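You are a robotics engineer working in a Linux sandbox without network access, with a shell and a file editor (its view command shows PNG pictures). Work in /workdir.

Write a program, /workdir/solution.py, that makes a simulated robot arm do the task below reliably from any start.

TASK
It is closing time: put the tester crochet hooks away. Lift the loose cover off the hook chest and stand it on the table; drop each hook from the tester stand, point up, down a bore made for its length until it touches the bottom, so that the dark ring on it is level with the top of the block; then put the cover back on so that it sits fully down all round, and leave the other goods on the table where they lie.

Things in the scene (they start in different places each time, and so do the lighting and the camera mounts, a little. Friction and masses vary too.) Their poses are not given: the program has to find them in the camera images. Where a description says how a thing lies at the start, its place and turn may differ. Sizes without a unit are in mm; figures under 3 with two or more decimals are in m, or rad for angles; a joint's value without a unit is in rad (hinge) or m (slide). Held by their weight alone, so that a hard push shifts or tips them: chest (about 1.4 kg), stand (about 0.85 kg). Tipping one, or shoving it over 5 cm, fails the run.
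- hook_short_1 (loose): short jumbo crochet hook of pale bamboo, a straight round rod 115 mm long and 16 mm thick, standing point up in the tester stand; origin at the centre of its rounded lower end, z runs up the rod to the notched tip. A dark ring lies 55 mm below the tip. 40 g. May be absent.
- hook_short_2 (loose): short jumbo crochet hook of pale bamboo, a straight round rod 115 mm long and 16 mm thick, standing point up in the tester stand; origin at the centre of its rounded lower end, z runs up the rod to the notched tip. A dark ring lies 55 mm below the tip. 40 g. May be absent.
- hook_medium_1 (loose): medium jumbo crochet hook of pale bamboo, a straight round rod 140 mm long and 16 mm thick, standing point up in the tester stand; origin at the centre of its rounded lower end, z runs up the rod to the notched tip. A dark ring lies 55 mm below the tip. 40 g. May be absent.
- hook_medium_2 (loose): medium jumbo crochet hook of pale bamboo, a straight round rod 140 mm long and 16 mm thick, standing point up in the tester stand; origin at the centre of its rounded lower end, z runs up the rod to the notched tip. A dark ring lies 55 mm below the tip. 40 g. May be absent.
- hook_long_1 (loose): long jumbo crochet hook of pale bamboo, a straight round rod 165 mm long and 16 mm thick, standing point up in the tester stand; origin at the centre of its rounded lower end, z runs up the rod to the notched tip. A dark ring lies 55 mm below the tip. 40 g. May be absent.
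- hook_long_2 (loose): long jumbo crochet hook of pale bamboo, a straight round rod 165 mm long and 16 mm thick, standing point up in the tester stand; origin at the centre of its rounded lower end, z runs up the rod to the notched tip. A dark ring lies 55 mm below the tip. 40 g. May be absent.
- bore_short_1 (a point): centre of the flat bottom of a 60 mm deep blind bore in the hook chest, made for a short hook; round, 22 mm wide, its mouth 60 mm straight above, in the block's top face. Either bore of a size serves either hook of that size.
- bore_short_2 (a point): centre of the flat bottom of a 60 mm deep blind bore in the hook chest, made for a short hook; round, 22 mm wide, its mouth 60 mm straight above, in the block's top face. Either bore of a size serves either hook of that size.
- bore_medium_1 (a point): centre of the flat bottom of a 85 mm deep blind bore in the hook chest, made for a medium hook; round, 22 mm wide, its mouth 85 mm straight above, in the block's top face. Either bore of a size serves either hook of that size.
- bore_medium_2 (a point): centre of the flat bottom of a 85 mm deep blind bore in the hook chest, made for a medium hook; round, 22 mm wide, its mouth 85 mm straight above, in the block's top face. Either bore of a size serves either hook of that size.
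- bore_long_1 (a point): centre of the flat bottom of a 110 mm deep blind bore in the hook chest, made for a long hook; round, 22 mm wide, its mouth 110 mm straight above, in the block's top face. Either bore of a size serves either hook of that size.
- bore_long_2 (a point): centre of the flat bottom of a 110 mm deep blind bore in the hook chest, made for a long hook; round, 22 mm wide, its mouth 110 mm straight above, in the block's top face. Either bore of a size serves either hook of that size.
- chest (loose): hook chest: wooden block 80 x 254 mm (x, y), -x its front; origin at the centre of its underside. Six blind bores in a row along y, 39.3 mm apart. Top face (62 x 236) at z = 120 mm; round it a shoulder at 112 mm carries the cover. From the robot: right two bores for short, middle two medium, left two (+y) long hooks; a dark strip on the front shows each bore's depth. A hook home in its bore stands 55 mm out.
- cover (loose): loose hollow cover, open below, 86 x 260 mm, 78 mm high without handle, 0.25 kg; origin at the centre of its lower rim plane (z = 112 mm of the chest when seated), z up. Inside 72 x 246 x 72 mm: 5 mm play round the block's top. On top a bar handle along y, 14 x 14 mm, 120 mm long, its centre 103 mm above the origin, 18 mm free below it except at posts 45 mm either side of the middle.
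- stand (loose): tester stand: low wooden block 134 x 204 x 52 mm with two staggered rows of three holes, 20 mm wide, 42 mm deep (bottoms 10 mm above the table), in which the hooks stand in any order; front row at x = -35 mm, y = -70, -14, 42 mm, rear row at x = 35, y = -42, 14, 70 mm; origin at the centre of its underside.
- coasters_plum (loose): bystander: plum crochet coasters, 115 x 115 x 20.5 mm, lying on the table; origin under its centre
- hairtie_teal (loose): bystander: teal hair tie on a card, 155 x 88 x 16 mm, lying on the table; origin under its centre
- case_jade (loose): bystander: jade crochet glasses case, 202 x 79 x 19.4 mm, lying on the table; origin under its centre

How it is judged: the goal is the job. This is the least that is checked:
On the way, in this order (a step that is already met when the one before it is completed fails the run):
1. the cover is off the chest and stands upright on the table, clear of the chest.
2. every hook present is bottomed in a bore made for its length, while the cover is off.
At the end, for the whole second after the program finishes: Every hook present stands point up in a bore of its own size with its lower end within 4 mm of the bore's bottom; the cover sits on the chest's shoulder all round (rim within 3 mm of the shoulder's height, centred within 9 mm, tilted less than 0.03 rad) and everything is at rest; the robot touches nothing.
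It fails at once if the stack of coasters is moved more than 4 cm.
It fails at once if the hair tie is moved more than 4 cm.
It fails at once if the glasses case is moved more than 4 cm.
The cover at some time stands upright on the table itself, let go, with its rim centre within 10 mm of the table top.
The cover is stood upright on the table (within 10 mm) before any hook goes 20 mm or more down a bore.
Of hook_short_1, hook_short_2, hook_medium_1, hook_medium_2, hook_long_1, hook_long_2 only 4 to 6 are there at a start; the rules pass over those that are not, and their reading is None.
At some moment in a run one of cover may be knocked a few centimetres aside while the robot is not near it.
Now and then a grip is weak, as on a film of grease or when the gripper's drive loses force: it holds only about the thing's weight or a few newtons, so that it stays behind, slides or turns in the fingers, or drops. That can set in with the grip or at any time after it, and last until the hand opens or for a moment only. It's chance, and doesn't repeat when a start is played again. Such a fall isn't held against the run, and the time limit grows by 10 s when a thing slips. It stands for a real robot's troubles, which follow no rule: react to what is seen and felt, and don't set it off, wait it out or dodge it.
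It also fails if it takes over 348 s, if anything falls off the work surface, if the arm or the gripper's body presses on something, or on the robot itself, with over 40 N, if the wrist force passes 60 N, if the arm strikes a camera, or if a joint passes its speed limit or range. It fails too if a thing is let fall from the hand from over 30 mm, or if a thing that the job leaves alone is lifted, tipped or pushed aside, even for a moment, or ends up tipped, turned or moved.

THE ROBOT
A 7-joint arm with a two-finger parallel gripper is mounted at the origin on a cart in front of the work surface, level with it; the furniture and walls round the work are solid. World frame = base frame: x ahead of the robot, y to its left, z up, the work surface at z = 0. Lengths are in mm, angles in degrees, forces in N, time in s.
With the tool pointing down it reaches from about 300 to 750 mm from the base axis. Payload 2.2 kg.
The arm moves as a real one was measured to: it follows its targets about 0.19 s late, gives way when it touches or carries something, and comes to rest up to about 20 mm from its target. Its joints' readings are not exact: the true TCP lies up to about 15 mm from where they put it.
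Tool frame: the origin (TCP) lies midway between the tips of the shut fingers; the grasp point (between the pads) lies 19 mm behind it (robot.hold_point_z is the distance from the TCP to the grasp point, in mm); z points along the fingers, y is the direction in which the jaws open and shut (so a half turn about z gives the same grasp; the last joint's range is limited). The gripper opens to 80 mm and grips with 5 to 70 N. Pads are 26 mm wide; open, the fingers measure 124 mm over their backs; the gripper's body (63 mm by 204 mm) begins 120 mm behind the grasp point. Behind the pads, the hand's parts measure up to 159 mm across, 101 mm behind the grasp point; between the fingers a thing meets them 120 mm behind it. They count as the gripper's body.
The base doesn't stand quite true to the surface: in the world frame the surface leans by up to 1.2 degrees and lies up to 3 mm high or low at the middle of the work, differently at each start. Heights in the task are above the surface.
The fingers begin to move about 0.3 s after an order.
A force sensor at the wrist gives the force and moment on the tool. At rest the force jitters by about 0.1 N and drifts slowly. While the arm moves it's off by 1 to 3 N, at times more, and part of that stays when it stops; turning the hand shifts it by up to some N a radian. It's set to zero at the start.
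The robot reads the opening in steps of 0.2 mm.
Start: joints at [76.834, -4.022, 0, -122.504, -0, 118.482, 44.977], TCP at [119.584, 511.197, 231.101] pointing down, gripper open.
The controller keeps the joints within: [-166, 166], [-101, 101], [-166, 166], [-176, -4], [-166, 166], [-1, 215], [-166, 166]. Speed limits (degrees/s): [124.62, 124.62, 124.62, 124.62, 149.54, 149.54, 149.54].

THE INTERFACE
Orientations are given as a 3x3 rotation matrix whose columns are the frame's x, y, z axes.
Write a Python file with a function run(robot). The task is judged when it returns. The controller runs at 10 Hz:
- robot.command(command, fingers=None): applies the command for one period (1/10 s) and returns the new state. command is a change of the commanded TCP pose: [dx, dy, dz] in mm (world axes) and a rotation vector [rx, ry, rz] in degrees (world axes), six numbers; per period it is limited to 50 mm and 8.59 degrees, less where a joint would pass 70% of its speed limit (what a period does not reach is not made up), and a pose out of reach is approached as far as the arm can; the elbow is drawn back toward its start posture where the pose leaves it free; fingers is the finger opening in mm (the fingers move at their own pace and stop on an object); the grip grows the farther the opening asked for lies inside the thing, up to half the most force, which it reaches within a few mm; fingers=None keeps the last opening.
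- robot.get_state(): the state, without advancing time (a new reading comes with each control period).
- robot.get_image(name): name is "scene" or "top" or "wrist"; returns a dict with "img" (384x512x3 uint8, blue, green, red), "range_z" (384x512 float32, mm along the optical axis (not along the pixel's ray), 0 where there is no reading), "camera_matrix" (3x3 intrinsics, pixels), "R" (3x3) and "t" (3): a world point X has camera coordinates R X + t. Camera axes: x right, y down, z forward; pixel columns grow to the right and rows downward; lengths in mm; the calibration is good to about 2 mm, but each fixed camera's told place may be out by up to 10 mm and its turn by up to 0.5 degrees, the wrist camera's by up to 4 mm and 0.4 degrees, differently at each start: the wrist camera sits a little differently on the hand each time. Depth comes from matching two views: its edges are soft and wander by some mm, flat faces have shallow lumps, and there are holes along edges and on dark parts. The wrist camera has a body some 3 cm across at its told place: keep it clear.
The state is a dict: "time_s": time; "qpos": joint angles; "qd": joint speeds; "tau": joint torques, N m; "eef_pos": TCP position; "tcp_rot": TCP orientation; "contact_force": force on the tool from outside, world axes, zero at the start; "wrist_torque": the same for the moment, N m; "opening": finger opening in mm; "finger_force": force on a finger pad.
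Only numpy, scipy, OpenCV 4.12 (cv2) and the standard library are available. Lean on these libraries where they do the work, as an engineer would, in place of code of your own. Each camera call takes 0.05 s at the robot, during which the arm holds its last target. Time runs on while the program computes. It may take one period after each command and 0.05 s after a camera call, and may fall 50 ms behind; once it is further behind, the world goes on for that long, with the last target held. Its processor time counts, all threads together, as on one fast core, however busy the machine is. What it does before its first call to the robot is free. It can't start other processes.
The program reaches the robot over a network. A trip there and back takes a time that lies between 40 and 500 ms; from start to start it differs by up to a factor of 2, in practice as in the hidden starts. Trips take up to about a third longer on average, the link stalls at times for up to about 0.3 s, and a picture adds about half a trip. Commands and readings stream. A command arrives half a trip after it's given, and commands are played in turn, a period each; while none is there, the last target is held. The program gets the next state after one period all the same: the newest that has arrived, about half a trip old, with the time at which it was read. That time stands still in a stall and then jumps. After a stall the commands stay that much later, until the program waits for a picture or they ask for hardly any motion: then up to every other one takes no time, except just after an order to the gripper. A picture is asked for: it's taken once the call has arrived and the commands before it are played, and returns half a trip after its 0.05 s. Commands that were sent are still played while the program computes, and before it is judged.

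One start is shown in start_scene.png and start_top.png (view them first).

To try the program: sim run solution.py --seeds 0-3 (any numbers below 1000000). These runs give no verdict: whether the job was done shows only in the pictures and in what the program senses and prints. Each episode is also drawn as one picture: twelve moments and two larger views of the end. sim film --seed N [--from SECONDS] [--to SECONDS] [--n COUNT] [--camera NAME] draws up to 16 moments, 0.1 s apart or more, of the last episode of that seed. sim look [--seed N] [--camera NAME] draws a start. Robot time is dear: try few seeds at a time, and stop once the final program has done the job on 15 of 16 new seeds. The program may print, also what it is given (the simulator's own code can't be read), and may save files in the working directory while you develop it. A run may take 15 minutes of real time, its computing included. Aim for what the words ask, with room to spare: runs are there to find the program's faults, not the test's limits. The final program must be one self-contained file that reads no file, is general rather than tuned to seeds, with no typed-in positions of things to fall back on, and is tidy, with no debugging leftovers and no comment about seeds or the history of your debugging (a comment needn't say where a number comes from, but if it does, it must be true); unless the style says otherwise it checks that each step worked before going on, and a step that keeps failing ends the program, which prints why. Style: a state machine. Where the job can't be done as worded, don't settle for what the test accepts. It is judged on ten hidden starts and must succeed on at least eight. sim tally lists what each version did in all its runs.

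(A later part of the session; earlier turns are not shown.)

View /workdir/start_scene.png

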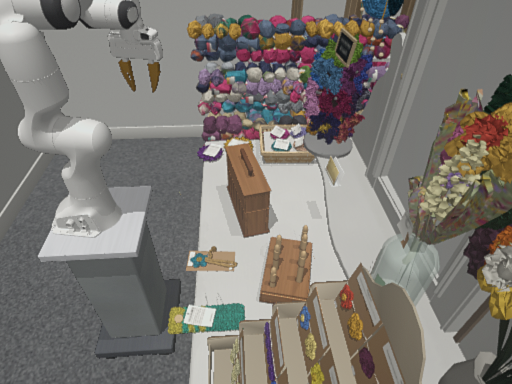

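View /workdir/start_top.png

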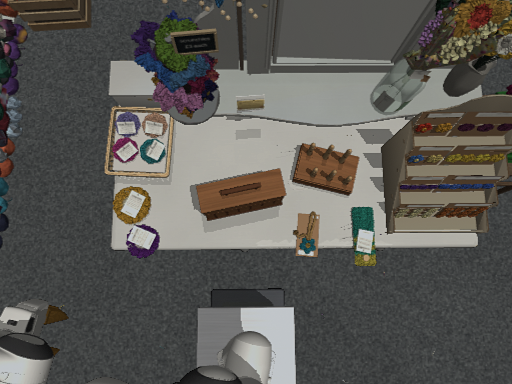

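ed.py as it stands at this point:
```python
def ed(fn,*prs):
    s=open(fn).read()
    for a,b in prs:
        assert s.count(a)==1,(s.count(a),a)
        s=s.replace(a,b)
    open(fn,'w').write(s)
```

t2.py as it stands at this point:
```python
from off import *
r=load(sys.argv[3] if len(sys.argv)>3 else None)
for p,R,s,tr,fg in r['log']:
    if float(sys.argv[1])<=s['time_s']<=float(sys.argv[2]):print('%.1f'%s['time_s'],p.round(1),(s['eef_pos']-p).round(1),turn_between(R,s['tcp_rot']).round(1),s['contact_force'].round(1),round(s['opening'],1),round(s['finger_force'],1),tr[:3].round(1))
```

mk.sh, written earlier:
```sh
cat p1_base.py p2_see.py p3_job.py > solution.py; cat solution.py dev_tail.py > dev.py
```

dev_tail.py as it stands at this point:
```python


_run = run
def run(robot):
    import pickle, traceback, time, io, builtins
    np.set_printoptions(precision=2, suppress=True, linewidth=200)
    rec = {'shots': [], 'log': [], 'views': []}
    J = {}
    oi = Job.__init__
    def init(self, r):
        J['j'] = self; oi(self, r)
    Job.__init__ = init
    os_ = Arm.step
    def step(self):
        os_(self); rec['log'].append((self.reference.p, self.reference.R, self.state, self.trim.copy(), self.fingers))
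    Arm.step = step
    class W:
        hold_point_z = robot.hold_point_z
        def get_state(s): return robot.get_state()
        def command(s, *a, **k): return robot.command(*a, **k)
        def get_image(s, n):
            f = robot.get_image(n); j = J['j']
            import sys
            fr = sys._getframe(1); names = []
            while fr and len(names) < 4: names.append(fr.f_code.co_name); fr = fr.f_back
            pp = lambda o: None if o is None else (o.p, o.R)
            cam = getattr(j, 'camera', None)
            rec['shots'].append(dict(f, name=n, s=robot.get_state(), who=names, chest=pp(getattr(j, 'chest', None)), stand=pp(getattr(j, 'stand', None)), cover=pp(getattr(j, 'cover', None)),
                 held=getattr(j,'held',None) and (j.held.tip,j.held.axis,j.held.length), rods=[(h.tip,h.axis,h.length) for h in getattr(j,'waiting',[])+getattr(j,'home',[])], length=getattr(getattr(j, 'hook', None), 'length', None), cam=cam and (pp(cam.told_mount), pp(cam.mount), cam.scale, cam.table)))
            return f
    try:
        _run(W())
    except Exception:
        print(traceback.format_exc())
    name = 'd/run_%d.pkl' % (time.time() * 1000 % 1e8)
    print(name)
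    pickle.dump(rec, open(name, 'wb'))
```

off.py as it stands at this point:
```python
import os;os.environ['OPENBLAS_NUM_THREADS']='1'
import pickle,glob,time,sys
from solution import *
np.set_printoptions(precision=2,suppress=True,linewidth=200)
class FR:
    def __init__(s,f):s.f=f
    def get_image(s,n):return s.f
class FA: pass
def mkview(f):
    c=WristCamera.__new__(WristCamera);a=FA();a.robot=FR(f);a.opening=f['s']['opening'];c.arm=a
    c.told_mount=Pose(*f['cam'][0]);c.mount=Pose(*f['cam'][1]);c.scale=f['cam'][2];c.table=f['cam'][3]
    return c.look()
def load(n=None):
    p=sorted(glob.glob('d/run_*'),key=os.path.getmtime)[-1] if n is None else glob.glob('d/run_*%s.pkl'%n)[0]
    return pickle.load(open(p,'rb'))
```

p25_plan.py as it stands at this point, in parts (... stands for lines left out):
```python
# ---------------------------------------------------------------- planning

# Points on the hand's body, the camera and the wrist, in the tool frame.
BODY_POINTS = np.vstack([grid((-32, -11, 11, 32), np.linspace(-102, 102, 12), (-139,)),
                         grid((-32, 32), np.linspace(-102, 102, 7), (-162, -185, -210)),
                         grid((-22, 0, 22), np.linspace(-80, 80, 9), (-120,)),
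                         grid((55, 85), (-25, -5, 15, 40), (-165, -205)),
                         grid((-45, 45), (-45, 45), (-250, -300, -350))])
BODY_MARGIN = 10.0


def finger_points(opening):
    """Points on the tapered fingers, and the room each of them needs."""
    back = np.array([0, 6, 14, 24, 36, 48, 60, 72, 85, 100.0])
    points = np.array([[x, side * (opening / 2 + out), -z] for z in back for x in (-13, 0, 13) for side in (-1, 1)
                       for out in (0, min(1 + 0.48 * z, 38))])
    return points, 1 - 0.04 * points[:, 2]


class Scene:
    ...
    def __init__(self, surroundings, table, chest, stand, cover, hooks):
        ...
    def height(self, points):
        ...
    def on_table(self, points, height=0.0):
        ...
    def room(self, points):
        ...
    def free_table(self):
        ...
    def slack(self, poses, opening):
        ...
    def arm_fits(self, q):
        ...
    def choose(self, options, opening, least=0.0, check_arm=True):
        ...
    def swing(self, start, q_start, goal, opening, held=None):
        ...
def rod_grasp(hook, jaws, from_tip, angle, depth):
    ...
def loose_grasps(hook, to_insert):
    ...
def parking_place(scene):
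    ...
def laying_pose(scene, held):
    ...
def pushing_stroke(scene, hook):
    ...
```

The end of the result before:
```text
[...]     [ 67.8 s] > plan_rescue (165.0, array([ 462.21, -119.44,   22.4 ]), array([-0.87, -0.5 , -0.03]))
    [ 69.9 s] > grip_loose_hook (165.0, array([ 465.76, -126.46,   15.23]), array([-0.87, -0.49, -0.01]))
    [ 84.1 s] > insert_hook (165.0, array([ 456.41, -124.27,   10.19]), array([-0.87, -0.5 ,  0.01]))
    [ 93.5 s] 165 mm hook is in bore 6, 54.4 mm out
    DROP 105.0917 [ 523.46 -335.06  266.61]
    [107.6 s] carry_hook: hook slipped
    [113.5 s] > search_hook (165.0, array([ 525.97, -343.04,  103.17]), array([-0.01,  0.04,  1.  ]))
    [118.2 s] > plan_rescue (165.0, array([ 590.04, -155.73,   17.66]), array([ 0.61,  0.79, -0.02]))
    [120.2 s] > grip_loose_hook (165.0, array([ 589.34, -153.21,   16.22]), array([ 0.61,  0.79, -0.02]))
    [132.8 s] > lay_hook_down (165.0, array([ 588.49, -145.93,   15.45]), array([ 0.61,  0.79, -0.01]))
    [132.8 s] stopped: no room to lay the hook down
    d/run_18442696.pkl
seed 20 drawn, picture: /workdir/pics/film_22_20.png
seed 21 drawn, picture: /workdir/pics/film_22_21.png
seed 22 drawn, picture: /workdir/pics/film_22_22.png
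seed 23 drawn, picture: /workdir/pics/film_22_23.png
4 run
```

```bash
cd /workdir; ls -la d; python3 - <<'E'
import cv2,numpy as np
ims=[cv2.imread(f'pics/film_22_{s}.png')[675:] for s in (20,21,22,23)]
cv2.imwrite('a.png',np.vstack(ims))
E
```

View /workdir/a.png

```text
total 485376
drwxr-xr-x 2 agent agent     4096 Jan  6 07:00 .
drwxr-xr-x 4 agent agent     4096 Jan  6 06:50 ..
-rw-r--r-- 1 agent agent   595636 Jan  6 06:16 ident.pkl
-rw-r--r-- 1 agent agent 31960370 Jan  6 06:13 probe_215991795.pkl
-rw-r--r-- 1 agent agent 31960370 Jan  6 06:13 probe_215992315.pkl
-rw-r--r-- 1 agent agent 26779572 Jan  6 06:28 run_16901063.pkl
-rw-r--r-- 1 agent agent 26720659 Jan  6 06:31 run_17116774.pkl
-rw-r--r-- 1 agent agent 28170003 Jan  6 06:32 run_17153484.pkl
-rw-r--r-- 1 agent agent 19797188 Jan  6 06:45 run_17908631.pkl
-rw-r--r-- 1 agent agent 36634124 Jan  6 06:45 run_17947150.pkl
-rw-r--r-- 1 agent agent 29696639 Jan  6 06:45 run_17955496.pkl
-rw-r--r-- 1 agent agent 56526273 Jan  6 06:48 run_18084601.pkl
-rw-r--r-- 1 agent agent 40877291 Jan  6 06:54 run_18442696.pkl
-rw-r--r-- 1 agent agent 67108864 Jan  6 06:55 run_18548394.pkl
-rw-r--r-- 1 agent agent 67108864 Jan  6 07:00 run_18810447.pkl
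-rw-r--r-- 1 agent agent  4130784 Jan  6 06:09 start_215798792.pkl
-rw-r--r-- 1 agent agent  4130784 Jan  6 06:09 start_215798820.pkl
-rw-r--r-- 1 agent agent  4130784 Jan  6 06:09 start_215798971.pkl
-rw-r--r-- 1 agent agent  4130784 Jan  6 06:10 start_215800742.pkl
-rw-r--r-- 1 agent agent  4130784 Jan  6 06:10 start_215805823.pkl
-rw-r--r-- 1 agent agent  4130784 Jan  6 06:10 start_215808759.pkl
-rw-r--r-- 1 agent agent  4130784 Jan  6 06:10 start_215808801.pkl
-rw-r--r-- 1 agent agent  4130784 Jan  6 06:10 start_215810344.pkl
```

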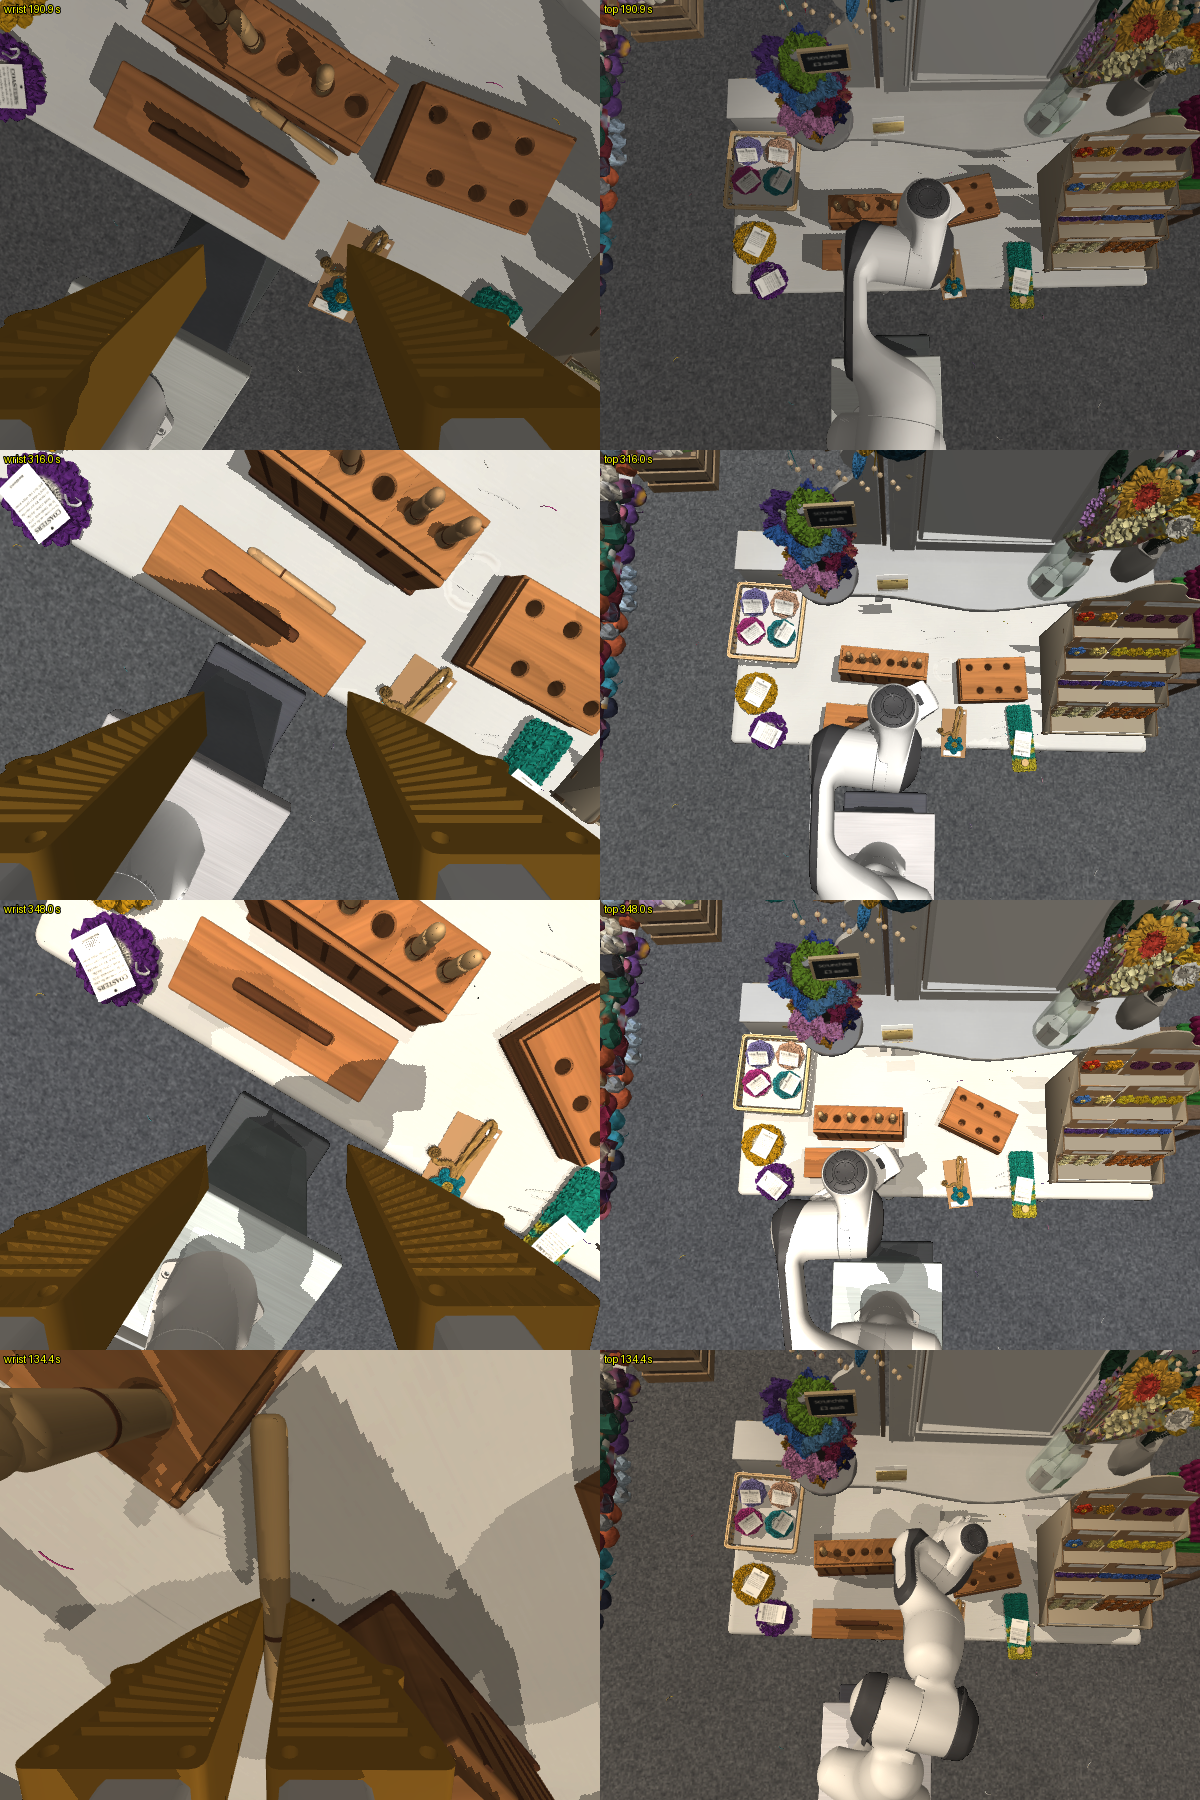

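```bash
cd /workdir; rm d/run_18548394.pkl d/run_18810447.pkl; sim film --seed 22 --from 70.2 --to 72.4 --n 12 --camera scene
python3 - <<'E'
from ed import ed
ed('dev_tail.py',("    pickle.dump(rec, open(name, 'wb'))\n","""    import gzip
    for f in rec['shots']: f['range_z'] = f['range_z'].astype(np.float16)
    S = rec['shots']; rec['shots'] = S[:55]
    pickle.dump(rec, open(name, 'wb'))
    if len(S) > 55: pickle.dump(S[55:115], open(name + '2', 'wb'))
    g = None; ev = []; ng = 0; pf = 80
    for p, R, s, tr, fg in rec['log']:
        if fg != 0: g = None
        elif g is None and s['finger_force'] > 1: g = s['time_s']; ng += 1; w = False
        elif g is not None and not w and s['finger_force'] < 15 and s['time_s'] > g + .15: w = True; ev.append((round(g), round(s['time_s'] - g, 1), round(s['finger_force'], 1)))
    print('grips', ng, 'weak (t, delay, N)', ev)
"""),("        os_(self); rec","        if self.state['time_s'] > 340: raise Abort('dev time')\n        os_(self); rec"))
ed('off.py',("    return pickle.load(open(p,'rb'))","""    r=pickle.load(open(p,'rb'))
    if os.path.exists(p+'2'):r['shots']+=pickle.load(open(p+'2','rb'))
    for f in r['shots']:f['range_z']=f['range_z'].astype(np.float32)
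    return r"""),("glob.glob('d/run_*'),","glob.glob('d/run_*.pkl'),"))
ed('p25_plan.py',("                         grid((-22, 0, 22), np.linspace(-80, 80, 9), (-120,)),\n",""),("72, 85, 100.0]","72, 85, 100, 120.0]"),("1 - 0.04 * points","1 - 0.025 * points"))
E
sh mk.sh; (sim run dev.py --seeds 30-37 > nat1.txt 2>&1 &)
cat > t9.py <<'E'
from off import *
rng=np.random.default_rng(1);res=Counter();ims=[];T=Counter()
for p in sorted(glob.glob('d/start*')):
    d=pickle.load(open(p,'rb'));v=View(d['top'],told_pose(d['top']),np.zeros(3));ch=find_block(v,190,(86,260),12);st=find_block(v,52,(120,190),12)
    sur=Surroundings(v,np.zeros(3),ch,st);cov=parking_place(Scene(sur,v.table,ch,st,None,[]))
    im=cv2.applyColorMap(np.uint8(np.clip(sur.heights/2,0,255)),cv2.COLORMAP_TURBO);im[sur.bare]=255;im=cv2.resize(im,None,fx=4,fy=4,interpolation=0)
    px=lambda P:np.int32((P[...,:2]-sur.CORNER)/5*4)[...,::-1].copy()
    for po,h in((ch,CHEST_HALF),(st,STAND_HALF),(cov,COVER_HALF)):cv2.polylines(im,[px(po.world([[h[0]*a,h[1]*b,0] for a,b in((1,1),(1,-1),(-1,-1),(-1,1))]))],True,(0,0,0))
    n=0
    while n<12:
        k=rng.integers(6);L=BORE_LENGTHS[k]
        hooks=[Hook(ch.world(BORE_MOUTHS[i]+55*Z),ch.up,BORE_LENGTHS[i]) for i in range(k+1,6)]+[Hook(st.world(STAND_MOUTHS[j]+(BORE_LENGTHS[i]-42)*Z),st.up,BORE_LENGTHS[i]) for i,j in zip(range(k),rng.permutation(6))]
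        sc=Scene(sur,v.table,ch,st,cov,hooks);ax=upright(90+rng.normal()*30+180*(rng.random()<.15),ch.up)[:,0]
        m=sc.on_table(np.array([ch.p[0]+rng.normal()*70,rng.normal()*100-80,0]),8)
        if n%2:
            o=(ch,cov)[n%4==1];ax=o.R[:,1]*rng.choice([1,1,-1]);m=sc.on_table(o.world([rng.choice([-1,1])*(52+rng.random()*15),rng.uniform(-130,60),0]),8)
        h=Hook(m+ax*L/2,ax,L)
        if sc.room(h.points).min()<8 or not sur.lookup(sur.bare,h.points).all():continue
        n+=1;t=time.time()
        if sc.choose(loose_grasps(h,True),NARROW):r='direct'
        else:
            g=sc.choose(loose_grasps(h,False),NARROW)
            if g:
                lp=laying_pose(sc,h.carried(g.inverse()));r='lay' if lp else 'nolay'
                if lp:
                    h2=h.carried(lp@g.inverse())
                    if not sc.choose(loose_grasps(h2,True),NARROW):r='badlay'
                    cv2.arrowedLine(im,px(h2.butt),px(h2.tip),(200,200,200),1,tipLength=.1)
            else:r='push' if pushing_stroke(sc,h) else 'stuck'
        res[r]+=1;T[r]=max(T[r],round(time.time()-t,1));cv2.arrowedLine(im,px(h.butt),px(h.tip),dict(direct=(0,200,0),lay=(200,150,0),nolay=(255,0,255),badlay=(150,0,150),push=(0,170,255),stuck=(0,0,255))[r],2,tipLength=.1)
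    ims.append(im[::-1,::-1][100:520,200:980])
print(res,T);cv2.imwrite('a.png',np.vstack([np.hstack(ims[i:i+2]) for i in range(0,8,2)]))
E
python3 t9.py; ls -t pics | head -1
```

View /workdir/a.png

```text
picture: /workdir/pics/part_0_22.png
Counter({'stuck': 43, 'push': 30, 'lay': 11, 'nolay': 8, 'direct': 4}) Counter({'push': 1.4, 'stuck': 1.3, 'lay': 0.4, 'nolay': 0.4, 'direct': 0})
part_0_22.png
```

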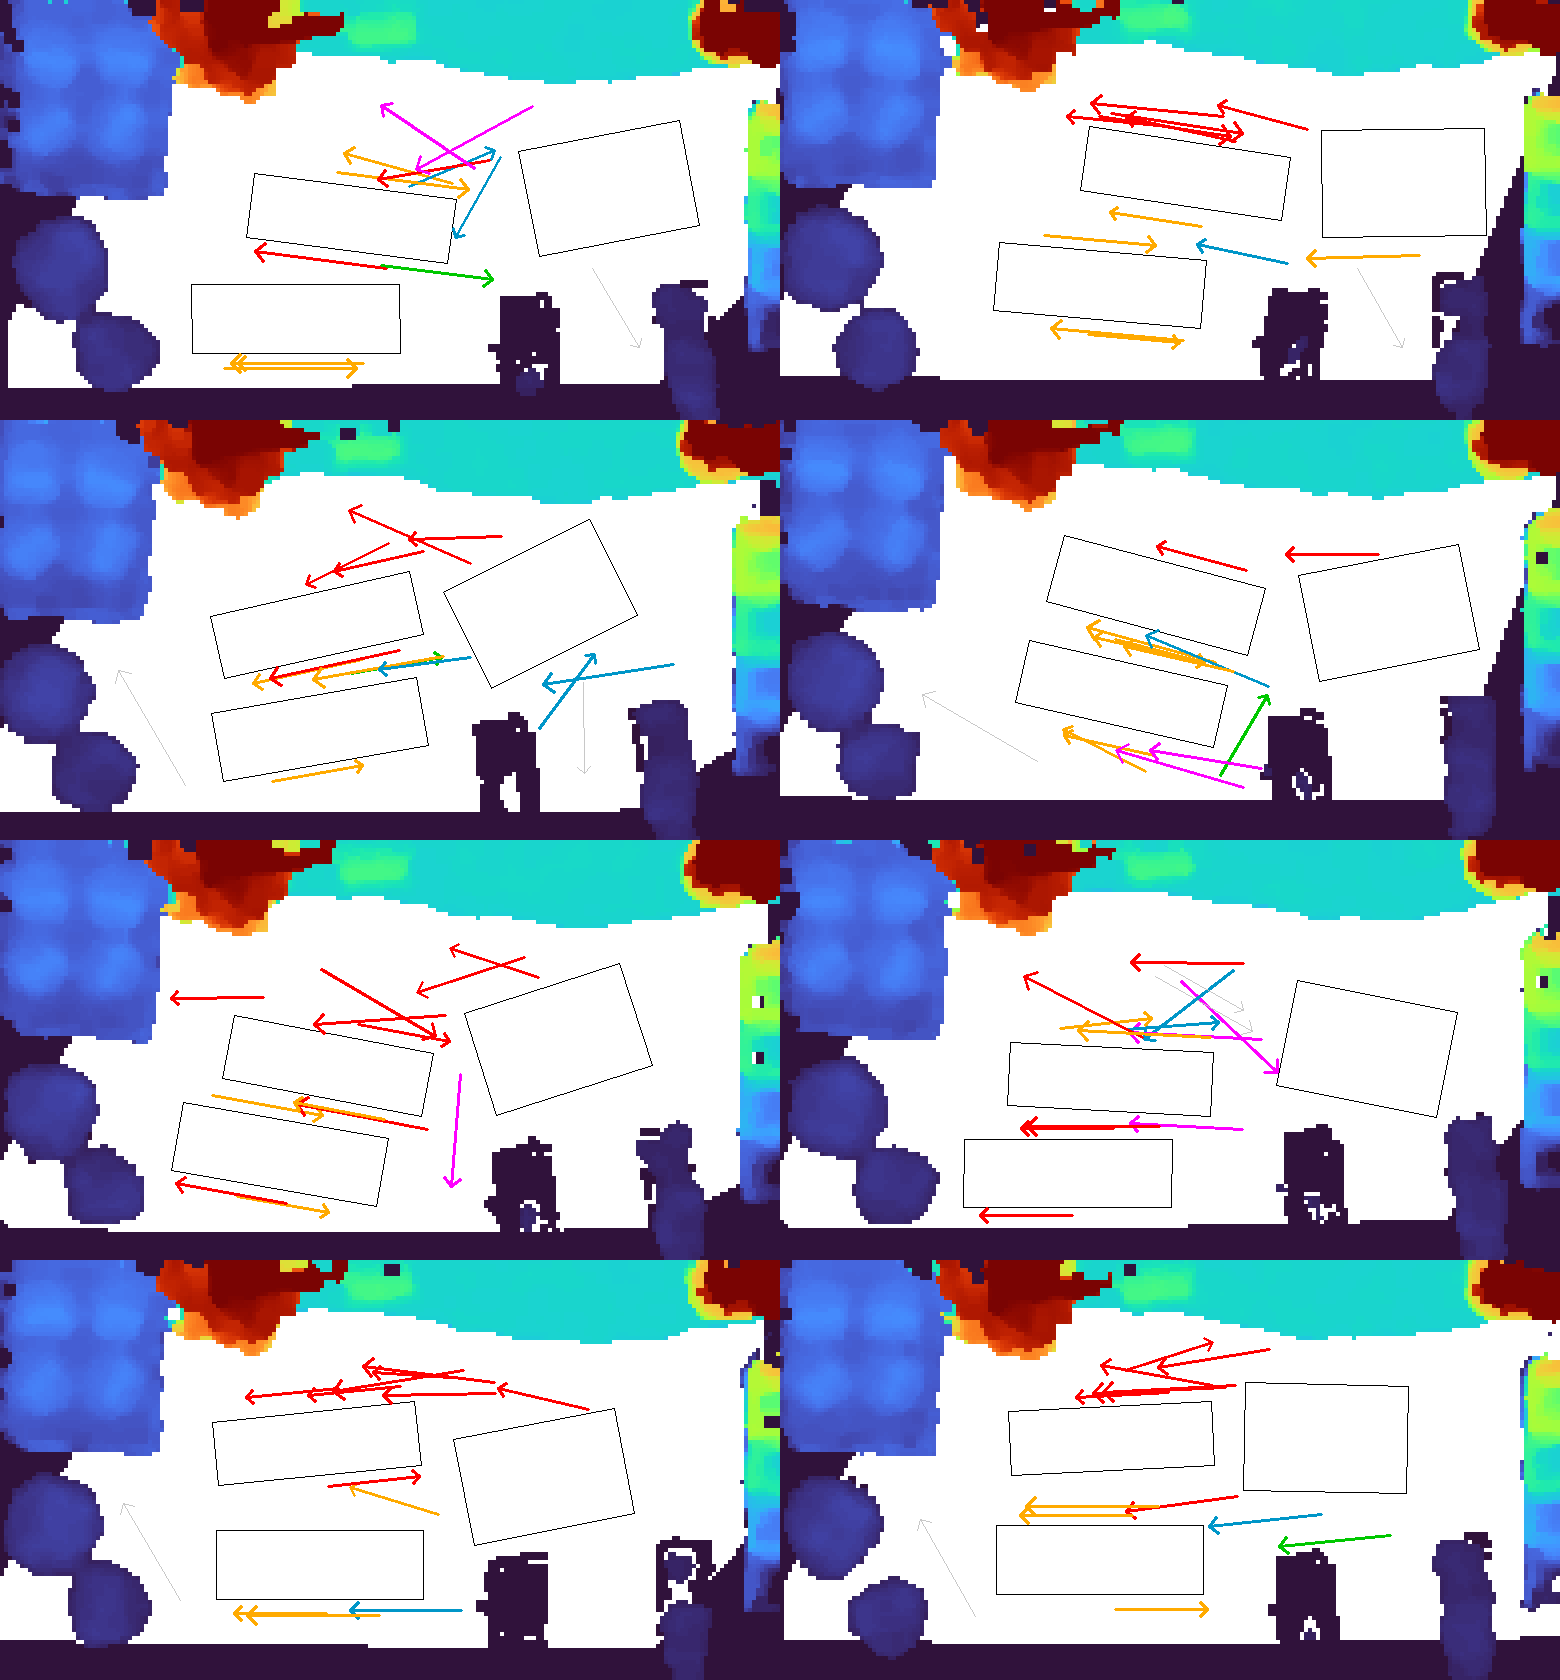

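View /workdir/pics/part_0_22.png

```bash
cd /workdir; while pgrep -f "sim run" >/dev/null; do sleep 5; done; grep -v "mm hook is in" nat1.txt | cut -c1-150
```

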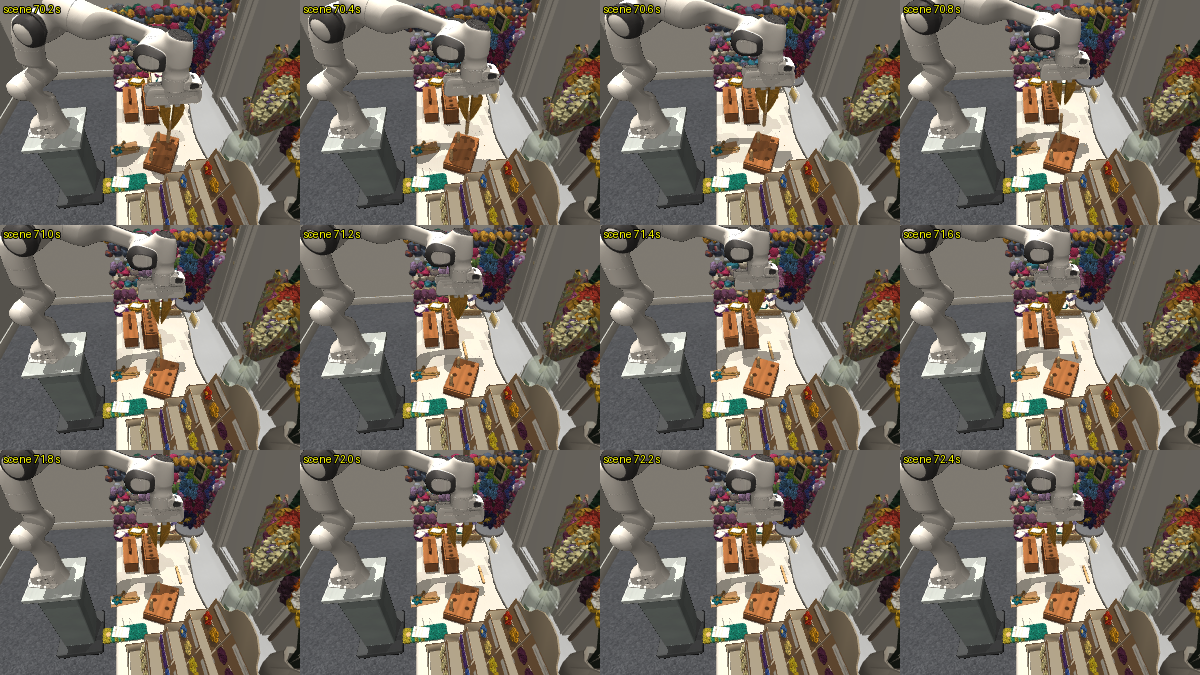

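```bash
cd /workdir; for i in $(seq 300); do grep -q "^8 run" nat1.txt && break; sleep 5; done; grep -v "mm hook is in" nat1.txt | cut -c1-150
```

```text
seed 30: ran (152.79 s, 2.06 s of it while the program computed)
  peaks (forces smoothed over 0.04 s; joint_speed as a share of its limit): {'wrist_N': 7.13, 'joint_speed': 0.37}
  printed:
    [150.3 s] done: 6 hooks put away, cover -0.0 mm from the shoulder, 2.6 mm off centre
    d/run_19229319.pkl
    grips 8 weak (t, delay, N) []
seed 31: ran (137.18 s, 1.39 s of it while the program computed)
  peaks (forces smoothed over 0.04 s; joint_speed as a share of its limit): {'wrist_N': 7.28, 'joint_speed': 0.29}
  printed:
    [134.8 s] done: 5 hooks put away, cover -0.1 mm from the shoulder, 4.5 mm off centre
    d/run_19186444.pkl
    grips 7 weak (t, delay, N) []
seed 32: ran (151.18 s, 1.74 s of it while the program computed)
  peaks (forces smoothed over 0.04 s; joint_speed as a share of its limit): {'wrist_N': 6.47, 'joint_speed': 0.34}
  printed:
    [148.9 s] done: 6 hooks put away, cover +0.0 mm from the shoulder, 4.1 mm off centre
    d/run_19311045.pkl
    grips 8 weak (t, delay, N) []
seed 33: ran (50.61 s, 1.49 s of it while the program computed)
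  peaks (forces smoothed over 0.04 s; joint_speed as a share of its limit): {'wrist_N': 5.67, 'joint_speed': 0.31}
  printed:
    [ 44.1 s] grip_hook: no firm grip on the hook
    [ 49.1 s] carry_hook: no room for the hand at the bore
    [ 49.1 s] stopped: no room to lay the hook down
    d/run_19052753.pkl
    grips 4 weak (t, delay, N) [(42, 0.2, 9.5)]
seed 34: ran (136.45 s, 2.17 s of it while the program computed)
  peaks (forces smoothed over 0.04 s; joint_speed as a share of its limit): {'wrist_N': 7.16, 'joint_speed': 0.38}
  printed:
    [ 11.7 s] grip_cover: cover slipped
    [134.2 s] done: 5 hooks put away, cover -0.0 mm from the shoulder, 4.3 mm off centre
    d/run_19302124.pkl
    grips 8 weak (t, delay, N) [(9, 0.8, 0.7)]
seed 35: ran (121.26 s, 1.95 s of it while the program computed)
  peaks (forces smoothed over 0.04 s; joint_speed as a share of its limit): {'wrist_N': 6.34, 'joint_speed': 0.37}
  printed:
    [118.9 s] done: 4 hooks put away, cover -0.0 mm from the shoulder, 4.0 mm off centre
    d/run_19399137.pkl
    grips 6 weak (t, delay, N) []
seed 36: ran (141.67 s, 3.05 s of it while the program computed)
  peaks (forces smoothed over 0.04 s; joint_speed as a share of its limit): {'wrist_N': 25.59, 'joint_speed': 0.39}
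  printed:
    [ 64.0 s] grip_hook: no firm grip on the hook
    [120.6 s] grip_cover: no firm grip on the handle
    [123.5 s] grip_cover: bumped into something
    [129.1 s] grip_cover: no firm grip on the handle
    [131.9 s] grip_cover: bumped into something
    [137.9 s] grip_cover: no firm grip on the handle
    [138.8 s] find_cover: bumped into something
    [139.8 s] stopped: grip_cover keeps failing (bumped into something)
    d/run_19465487.pkl
    grips 7 weak (t, delay, N) []
seed 37: ran (159.86 s, 2.06 s of it while the program computed)
  peaks (forces smoothed over 0.04 s; joint_speed as a share of its limit): {'wrist_N': 6.89, 'joint_speed': 0.37}
  printed:
    [ 49.5 s] grip_hook: hook slipped
    [119.1 s] grip_hook: hook slipped
    [157.3 s] done: 6 hooks put away, cover -0.1 mm from the shoulder, 3.5 mm off centre
    d/run_19591539.pkl
    grips 10 weak (t, delay, N) [(47, 0.2, 5.9), (116, 0.4, 3.2)]
seed 30 drawn, picture: /workdir/pics/film_30_30.png
seed 31 drawn, picture: /workdir/pics/film_30_31.png
seed 32 drawn, picture: /workdir/pics/film_30_32.png
seed 33 drawn, picture: /workdir/pics/film_30_33.png
seed 34 drawn, picture: /workdir/pics/film_30_34.png
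seed 35 drawn, picture: /workdir/pics/film_30_35.png
seed 36 drawn, picture: /workdir/pics/film_30_36.png
seed 37 drawn, picture: /workdir/pics/film_30_37.png
8 run
```

```bash
cd /workdir; python3 t2.py 117.5 124.5 19465487;echo;python3 t2.py 60.5 63.2 19465487 | awk 'NR%2'; python3 - <<'E'
from off import *
S=load('19465487')['shots']
I=[f for f in S if f['s']['time_s']>112][:4]
for f in I:print(f['who'],f['s']['time_s'],f['cover'][0],f['chest'][0])
S2=load('19052753')['shots'];f=S2[-1]
cv2.imwrite('a.png',np.vstack([np.hstack([g['img'] for g in I[:3]]),np.hstack([S2[1]['img'],f['img'],I[3]['img']])]))
top=View(S2[1],told_pose(S2[1]),np.zeros(3));ch,st=Pose(*f['chest']),Pose(*f['stand']);print(ch.p,ch.yaw,f['held'],f['rods'])
sur=Surroundings(top,ch.p-find_block(top,190,(86,260),12).p,ch,st);sc=Scene(sur,f['cam'][3],ch,st,Pose(*f['cover']),[Hook(*r) for r in f['rods']])
for b in(5,4):
  ps=[ch@Pose(BORE_MOUTHS[b]+19*Z,upright(s)@JAWS_ALONG_X) for s in range(-135,91,15)];print(*sc.slack(ps,NARROW),sep='\n')
E
```

View /workdir/a.png

```text
117.6 [707.6 -23.  138.2] [-1.9  0.1 11.5] [-0.1 -0.2 -0.1] [-3.3  0.7  7.9] 50.1 3.3 [-2.3 -1.8 -2.2]
117.7 [707.6 -23.  138.2] [-1.9  0.1 11.5] [-0.1 -0.2 -0.1] [-3.5  0.7  8. ] 50.1 3.3 [-2.3 -1.8 -2.2]
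117.8 [707.6 -23.  138.2] [-1.9  0.1 11.6] [-0.1 -0.2 -0.1] [-3.5  0.8  8. ] 50.1 3.3 [-2.3 -1.8 -2.2]
117.9 [707.6 -23.  138.2] [-1.9  0.1 11.5] [-0.2 -0.1 -0.1] [-3.4  0.6  7.9] 50.1 3.4 [-2.3 -1.8 -2.2]
118.0 [707.6 -23.  138.2] [-1.9  0.1 11.5] [-0.2 -0.2 -0.1] [-3.6  0.6  8. ] 50.1 3.4 [-2.3 -1.8 -2.2]
118.1 [707.6 -23.  138.2] [-1.9  0.1 11.5] [-0.2 -0.1 -0.1] [-3.6  0.7  8.1] 50.1 3.4 [-2.3 -1.8 -2.2]
118.4 [707.5 -23.  135.9] [-1.8 -0.  13.9] [-0.1 -0.1 -0.1] [-3.4  0.6  7.8] 50.1 3.4 [-2.3 -1.8 -2.2]
118.5 [707.3 -22.8 131.2] [-1.7 -0.1 18.5] [-0.1 -0.2 -0. ] [-3.3  0.7  7.9] 50.1 3.4 [-2.3 -1.8 -2.2]
118.5 [707.2 -22.7 124.2] [-1.5 -0.3 25.5] [-0.  -0.2 -0. ] [-3.3  0.7  7.9] 50.1 3.4 [-2.3 -1.8 -2.2]
118.7 [707.1 -22.6 117.2] [-1.2 -0.4 32. ] [-0.1 -0.2 -0. ] [-4.   0.4 10.5] 49.6 4.1 [-2.3 -1.8 -2.2]
118.8 [707.1 -22.7 110.2] [ 0.  -0.4 37.7] [-0.2 -0.5  0. ] [-0.   0.4  3.8] 42.3 0.6 [-2.3 -1.8 -2.2]
118.9 [707.1 -22.8 103.3] [-0.6 -0.8 35. ] [-0.3 -0.5  0. ] [-2.9 -0.1  6.4] 35.0 2.6 [-2.3 -1.8 -2.2]
119.0 [707.2 -22.8  96.3] [-1.1 -0.9 37.7] [-0.3 -0.4  0. ] [-5.6  0.4 14.5] 34.0 6.0 [-2.3 -1.8 -2.2]
119.1 [707.2 -22.9  91.5] [-1.1 -0.8 42.4] [-0.3 -0.4  0. ] [-5.9 -0.2 15.8] 34.0 6.2 [-2.3 -1.8 -2.2]
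119.2 [707.2 -22.9  89.1] [-0.8 -0.7 44.3] [-0.3 -0.5  0. ] [-7.6  0.1 19.6] 34.0 8.1 [-2.3 -1.8 -2.2]
119.3 [706.4 -23.7 133.4] [ 0.2  0.1 -0.4] [ 0.  -0.1 -0. ] [-8.9 -0.3 22.6] 34.0 9.3 [-2.3 -1.8 -2.2]
119.4 [706.4 -23.7 133.4] [ 0.2  0.1 -0.6] [ 0.1 -0.2 -0.1] [-9.4 -0.2 23.9] 33.8 9.8 [-2.3 -1.8 -2.2]
119.5 [706.4 -23.7 133.4] [0.4 0.1 0.1] [ 0.1 -0.3 -0.1] [-8.2  0.1 17.1] 33.8 7.9 [-2.3 -1.8 -2.2]
119.6 [706.4 -23.7 133.4] [-0.6 -0.   3. ] [ 0.1 -0.2 -0.1] [-1.8  0.6  2. ] 34.0 1.2 [-2.3 -1.8 -2.2]
119.7 [706.4 -23.7 133.4] [-1.4 -0.   2.9] [ 0.  -0.1 -0.1] [-2.2  0.4  2.7] 35.7 1.9 [-2.3 -1.8 -2.2]
119.8 [706.4 -23.7 133.4] [-4.4 -0.1  2.4] [-0.   0.5 -0.1] [-6.6  0.   6.5] 43.3 4.7 [-2.3 -1.8 -2.2]
119.9 [706.4 -23.7 133.4] [-7.7 -0.2  3.2] [-0.1  1.  -0.1] [-6.3  0.3  4.1] 49.1 3.6 [-2.3 -1.8 -2.2]
120.0 [706.4 -23.7 138.4] [-7.8 -0.2 -1.8] [-0.1  1.  -0.1] [-7.2  0.7  4.2] 49.8 4.2 [-2.3 -1.8 -2.2]
120.1 [706.4 -23.7 148.4] [ -7.8  -0.2 -11.8] [-0.1  1.  -0.1] [-7.3  0.6  4.4] 49.8 4.3 [-2.3 -1.8 -2.2]
120.2 [706.4 -23.7 160.4] [ -7.8  -0.1 -23.8] [-0.1  1.  -0.1] [-7.4  0.5  4.2] 49.8 4.3 [-2.3 -1.8 -2.2]
120.3 [706.4 -23.7 172.4] [ -7.8  -0.2 -35.3] [-0.1  1.  -0.1] [-6.5  1.   2.1] 49.8 3.5 [-2.3 -1.8 -2.2]
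120.4 [706.4 -23.7 184.4] [ -8.2  -0.2 -44.6] [-0.1  1.1 -0.1] [-1.7  0.8 -1.6] 50.1 0.4 [-2.3 -1.8 -2.2]
120.5 [706.4 -23.7 191.4] [ -3.7  -0.5 -40.5] [-0.1  0.4 -0.1] [ 0.  -0.2 -1. ] 50.1 0.0 [-2.3 -1.8 -2.2]
120.6 [706.4 -23.7 193.4] [ -1.3  -0.8 -29.9] [-0.1  0.1 -0.2] [ 1.6  0.1 -0.3] 50.1 0.0 [-2.3 -1.8 -2.2]
120.7 [705.1 -24.4 168.5] [ 1.  -0.3 10.5] [-0.  -0.2 -0. ] [-0.3 -0.4 -0.4] 50.1 0.0 [-2.3 -1.8 -2.2]
120.8 [705.2 -24.6 177.8] [ 1.  -0.3 11. ] [-0.1 -0.4 -0. ] [0.2 0.4 0.5] 50.1 0.0 [-2.3 -1.8 -2.2]
120.9 [705.8 -25.3 187.2] [0.6 0.4 8.2] [-0.4 -0.7 -0.1] [-0.6 -0.2  2.1] 50.1 0.0 [-2.3 -1.8 -2.2]
121.0 [706.4 -26.1 196.5] [-2.2  1.2 -4.7] [-0.6 -0.5 -0.1] [-0.2  0.6 -0.2] 50.1 0.0 [-2.3 -1.8 -2.2]
121.1 [706.9 -26.8 205.8] [ -6.    1.8 -22.4] [-0.8  0.1 -0.1] [-0.6  0.2 -1.8] 51.5 0.0 [-2.3 -1.8 -2.2]
121.2 [707.5 -27.5 210.2] [ -5.7   2.5 -27.1] [-1.  -0.1 -0.2] [-0.2  0.8 -1.1] 60.0 0.0 [-2.3 -1.8 -2.2]
121.3 [707.9 -28.  210.2] [ -4.2   2.8 -20.7] [-1.  -0.4 -0.2] [-0.8  0.3 -0.8] 69.7 0.0 [-2.3 -1.8 -2.2]
121.4 [707.9 -28.  210.2] [ -2.7   2.5 -11. ] [-0.8 -0.4 -0.2] [ 0.5  1.4 -0.2] 78.2 0.0 [-2.3 -1.8 -2.2]
121.5 [707.9 -28.  210.2] [-1.6  2.  -2.3] [-0.6 -0.4 -0.2] [1.  0.5 0.8] 79.7 0.0 [-2.3 -1.8 -2.2]
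121.6 [707.9 -28.  210.2] [-1.1  1.4  2.1] [-0.4 -0.4 -0.2] [-0.6  0.   0.5] 79.9 0.0 [-2.3 -1.8 -2.2]
121.7 [707.9 -28.  210.2] [-1.1  0.8  3.3] [-0.3 -0.3 -0.1] [-0.1 -0.2  0.3] 79.9 0.0 [-2.3 -1.8 -2.2]
121.8 [707.9 -28.  210.2] [-1.3  0.6  2.6] [-0.3 -0.3 -0.1] [-0.  -0.3  0.1] 79.9 0.0 [-2.3 -1.8 -2.2]
122.5 [707.9 -27.  206.2] [-1.5 -0.4  5. ] [-0.2 -0.1 -0.1] [-0.2 -0.1 -0.1] 79.9 0.0 [-2.3 -1.8 -2.2]
122.7 [707.8 -26.  197.2] [-1.5 -1.4 14. ] [ 0.  0. -0.] [-0.1  0.2  0.2] 79.9 0.0 [-2.3 -1.8 -2.2]
122.7 [707.8 -25.  183.2] [-1.  -2.5 27.3] [0.2 0.1 0. ] [-0.   0.2  0.4] 79.9 0.0 [-2.3 -1.8 -2.2]
122.8 [707.7 -24.  168.6] [ 0.5 -3.3 37.1] [ 0.3 -0.1  0.1] [-0.3  0.1  1.1] 79.2 0.0 [-2.3 -1.8 -2.2]
122.9 [707.7 -23.  154. ] [ 0.8 -3.4 42.4] [ 0.5 -0.2  0.1] [-0.2  0.6  1. ] 72.4 0.0 [-2.3 -1.8 -2.2]
123.0 [707.7 -23.  143.4] [ 0.7 -1.4 37.8] [ 0.4 -0.2  0.1] [-0.4  0.6  0.2] 61.7 0.0 [-2.3 -1.8 -2.2]
123.1 [707.7 -23.  137.8] [ 0.6  0.2 29. ] [ 0.4 -0.2  0. ] [ 0.8  0.4 -0.2] 53.0 0.0 [-2.3 -1.8 -2.2]
123.2 [707.7 -23.  137.2] [ 0.2  1.2 15.3] [ 0.3 -0.2  0. ] [-7.6  0.8 12.8] 50.3 7.4 [-2.3 -1.8 -2.2]
123.3 [707.9 -21.8 157.5] [-1.4 -0.  -6.7] [-0.1  0.2 -0. ] [-4.8  0.5  8.8] 50.1 4.3 [-2.3 -1.8 -2.2]
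123.4 [707.9 -21.8 163.5] [ -1.5  -0.1 -12.5] [-0.1  0.2 -0. ] [-3.5  0.6  7.7] 50.1 3.7 [-2.3 -1.8 -2.2]
123.5 [707.9 -21.8 169.5] [ -2.3  -0.  -15.7] [-0.1  0.2 -0. ] [-0.7  0.2 -0.6] 50.1 0.1 [-2.3 -1.8 -2.2]
123.7 [705.7 -21.8 158.8] [ 1.  -0.1 -0.1] [-0.  -0.2 -0. ] [-0.3  0.1  0.5] 50.1 0.0 [-2.3 -1.8 -2.2]
123.7 [705.7 -21.8 168.8] [ 1.6 -0.1 -4.8] [-0.  -0.3 -0. ] [ 0.8  0.4 -0.2] 50.1 0.0 [-2.3 -1.8 -2.2]
123.8 [706.1 -22.1 176.9] [ 1.6  0.1 -9.9] [ 0.  -0.5 -0. ] [-0.   0.1  0.6] 50.1 0.0 [-2.3 -1.8 -2.2]
124.0 [706.5 -22.3 180. ] [  0.4   0.3 -12.9] [ 0.1 -0.3 -0. ] [-0.2  0.3 -0.7] 50.1 0.0 [-2.3 -1.8 -2.2]
124.0 [706.9 -22.6 178.1] [-0.8  0.6 -8.6] [ 0.1 -0.1 -0. ] [-0.1  0.3 -0.6] 50.1 0.0 [-2.3 -1.8 -2.2]
124.1 [707.3 -22.8 169.8] [-1.2  0.8  5.1] [ 0.1 -0.1 -0. ] [ 0.4  0.7 -0.5] 50.1 0.0 [-2.3 -1.8 -2.2]
124.2 [707.7 -23.  156.5] [-1.1  1.  22.7] [ 0.2 -0.3 -0.1] [0.2 0.1 0.7] 50.1 0.0 [-2.3 -1.8 -2.2]
124.3 [707.7 -23.  145.1] [-1.   1.  33.7] [ 0.2 -0.2 -0.1] [-0.1 -0.4  0.7] 50.1 0.0 [-2.3 -1.8 -2.2]
124.4 [707.7 -23.  138.6] [-1.   0.9 33.9] [ 0.2 -0.2 -0. ] [ 0.7 -0.5  0.5] 50.1 0.0 [-2.3 -1.8 -2.2]

60.5 [ 574.  -375.6  177.6] [-0.5 -2.1  7.3] [ 0.3 -0.3 -0. ] [-0.2  0.1 -0.1] 34.0 0.0 [-2.3 -1.8 -2.2]
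60.7 [ 573.7 -371.1  162.6] [ 0.3 -6.5 20.3] [-0.1 -0.5 -0. ] [ 0.4 -0.5  1.1] 34.0 0.0 [-2.3 -1.8 -2.2]
60.9 [ 573.6 -370.9  146.7] [-0.5 -2.6 23. ] [-0.3 -0.2 -0.1] [-0.6  0.9 -0.1] 34.0 0.0 [-2.3 -1.8 -2.2]
61.1 [ 573.5 -371.2  130.7] [ 0.3  1.2 23.1] [-0.2 -0.1 -0. ] [-0.2  0.9  0.4] 34.0 0.0 [-2.3 -1.8 -2.2]
61.3 [ 573.4 -371.5  117.5] [ 0.5  1.9 19.6] [ 0.  -0.3 -0. ] [-0.2  0.6  0.8] 34.0 0.0 [-2.3 -1.8 -2.2]
61.5 [ 573.4 -371.6  114.9] [-0.3  0.8  7.2] [ 0.2 -0.3 -0.2] [-0.2  0.4 -0.5] 34.0 0.0 [-2.3 -1.8 -2.2]
61.7 [ 573.4 -371.6  114.9] [-0.9  0.1 -0.1] [ 0.1 -0.1 -0.1] [ 0.1  0.3 -0.6] 34.0 0.0 [-2.3 -1.8 -2.2]
61.9 [ 573.4 -371.6  114.9] [-1.4 -0.9 -0.3] [-0.2  0.1  0.2] [-0.1 -0.1  0.3] 34.0 0.0 [-2.3 -1.8 -2.2]
62.1 [ 573.4 -371.6  114.9] [-0.2  0.4 -0.1] [-0.1 -0.   0.3] [ 0.1  0.3 -0.3] 34.0 0.0 [-2.3 -1.8 -2.2]
62.3 [ 573.4 -371.6  114.9] [ 0.2  1.  -0.2] [ 0.1 -0.2  0.1] [0.2 0.6 0. ] 34.0 0.0 [-2.3 -1.8 -2.2]
62.5 [ 573.4 -371.6  114.9] [ 0.   0.7 -0.1] [ 0.1 -0.2  0. ] [0.1 0.7 0. ] 16.5 0.0 [-2.3 -1.8 -2.2]
62.7 [ 573.4 -371.6  114.9] [-0.5 -0.3 -0.1] [-0.1 -0.   0.1] [ 0.2  0.4 -0. ] 13.1 14.5 [-2.3 -1.8 -2.2]
62.9 [ 573.4 -371.6  114.9] [-0.4 -0.  -0.1] [-0.2  0.   0.1] [0.  0.4 0.4] 14.6 5.1 [-2.3 -1.8 -2.2]
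63.1 [ 573.4 -371.6  114.9] [ 0.1  0.6 -0.2] [ 0.  -0.1  0.1] [-0.2  0.5 -0.1] 14.6 5.1 [-2.3 -1.8 -2.2]
['look', 'look_from', 'find_chest', 'run'] 112.5583 [649.79 -10.03   2.87] [525.38 -16.61   3.57]
['look', 'look_from', 'locate_cover', 'find_cover'] 114.2833 [649.79 -10.03   2.87] [525.94 -13.29   4.48]
['look', 'look_from', 'grip_cover', 'run'] 118.2833 [708.59 -28.55   3.29] [525.94 -13.29   4.48]
['look', 'look_from', 'locate_cover', 'find_cover'] 122.075 [707.89 -28.05   2.04] [525.94 -13.29   4.48]
[564.3  -11.77   1.78] -7.368467360147505 (array([  0.,  -0., -40.]), array([ 0., -0., -1.]), 165.0) [(array([ 557.64, -366.39,  130.51]), array([0.  , 0.03, 1.  ]), 115.0), (array([ 590.91, -261.62,  127.56]), array([0.  , 0.03, 1.  ]), 115.0), (array([ 630.92, -359.92,  180.73]), array([0.  , 0.03, 1.  ]), 165.0), (array([ 664.91, -255.91,  153.01]), array([0.  , 0.03, 1.  ]), 140.0)]
[18. 18. 18. 18. 18. 18. 18. 18. 18. 18. 18. 18. 18. 18. 18. 18.]
[28.82 41.79 54.84 45.28 48.31 47.18 39.59 45.85 38.21 27.14 30.79 29.79 28.82 41.79 62.56 79.86]
[18. 18. 18. 18. 18. 18. 18. 18. 18. 18. 18. 18. 18. 18. 18. 18.]
[45.25 48.19 65.77 66.68 62.6  66.02 60.18 57.22 65.64 48.89 44.24 49.14 45.25 48.19 65.77 89.36]
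```

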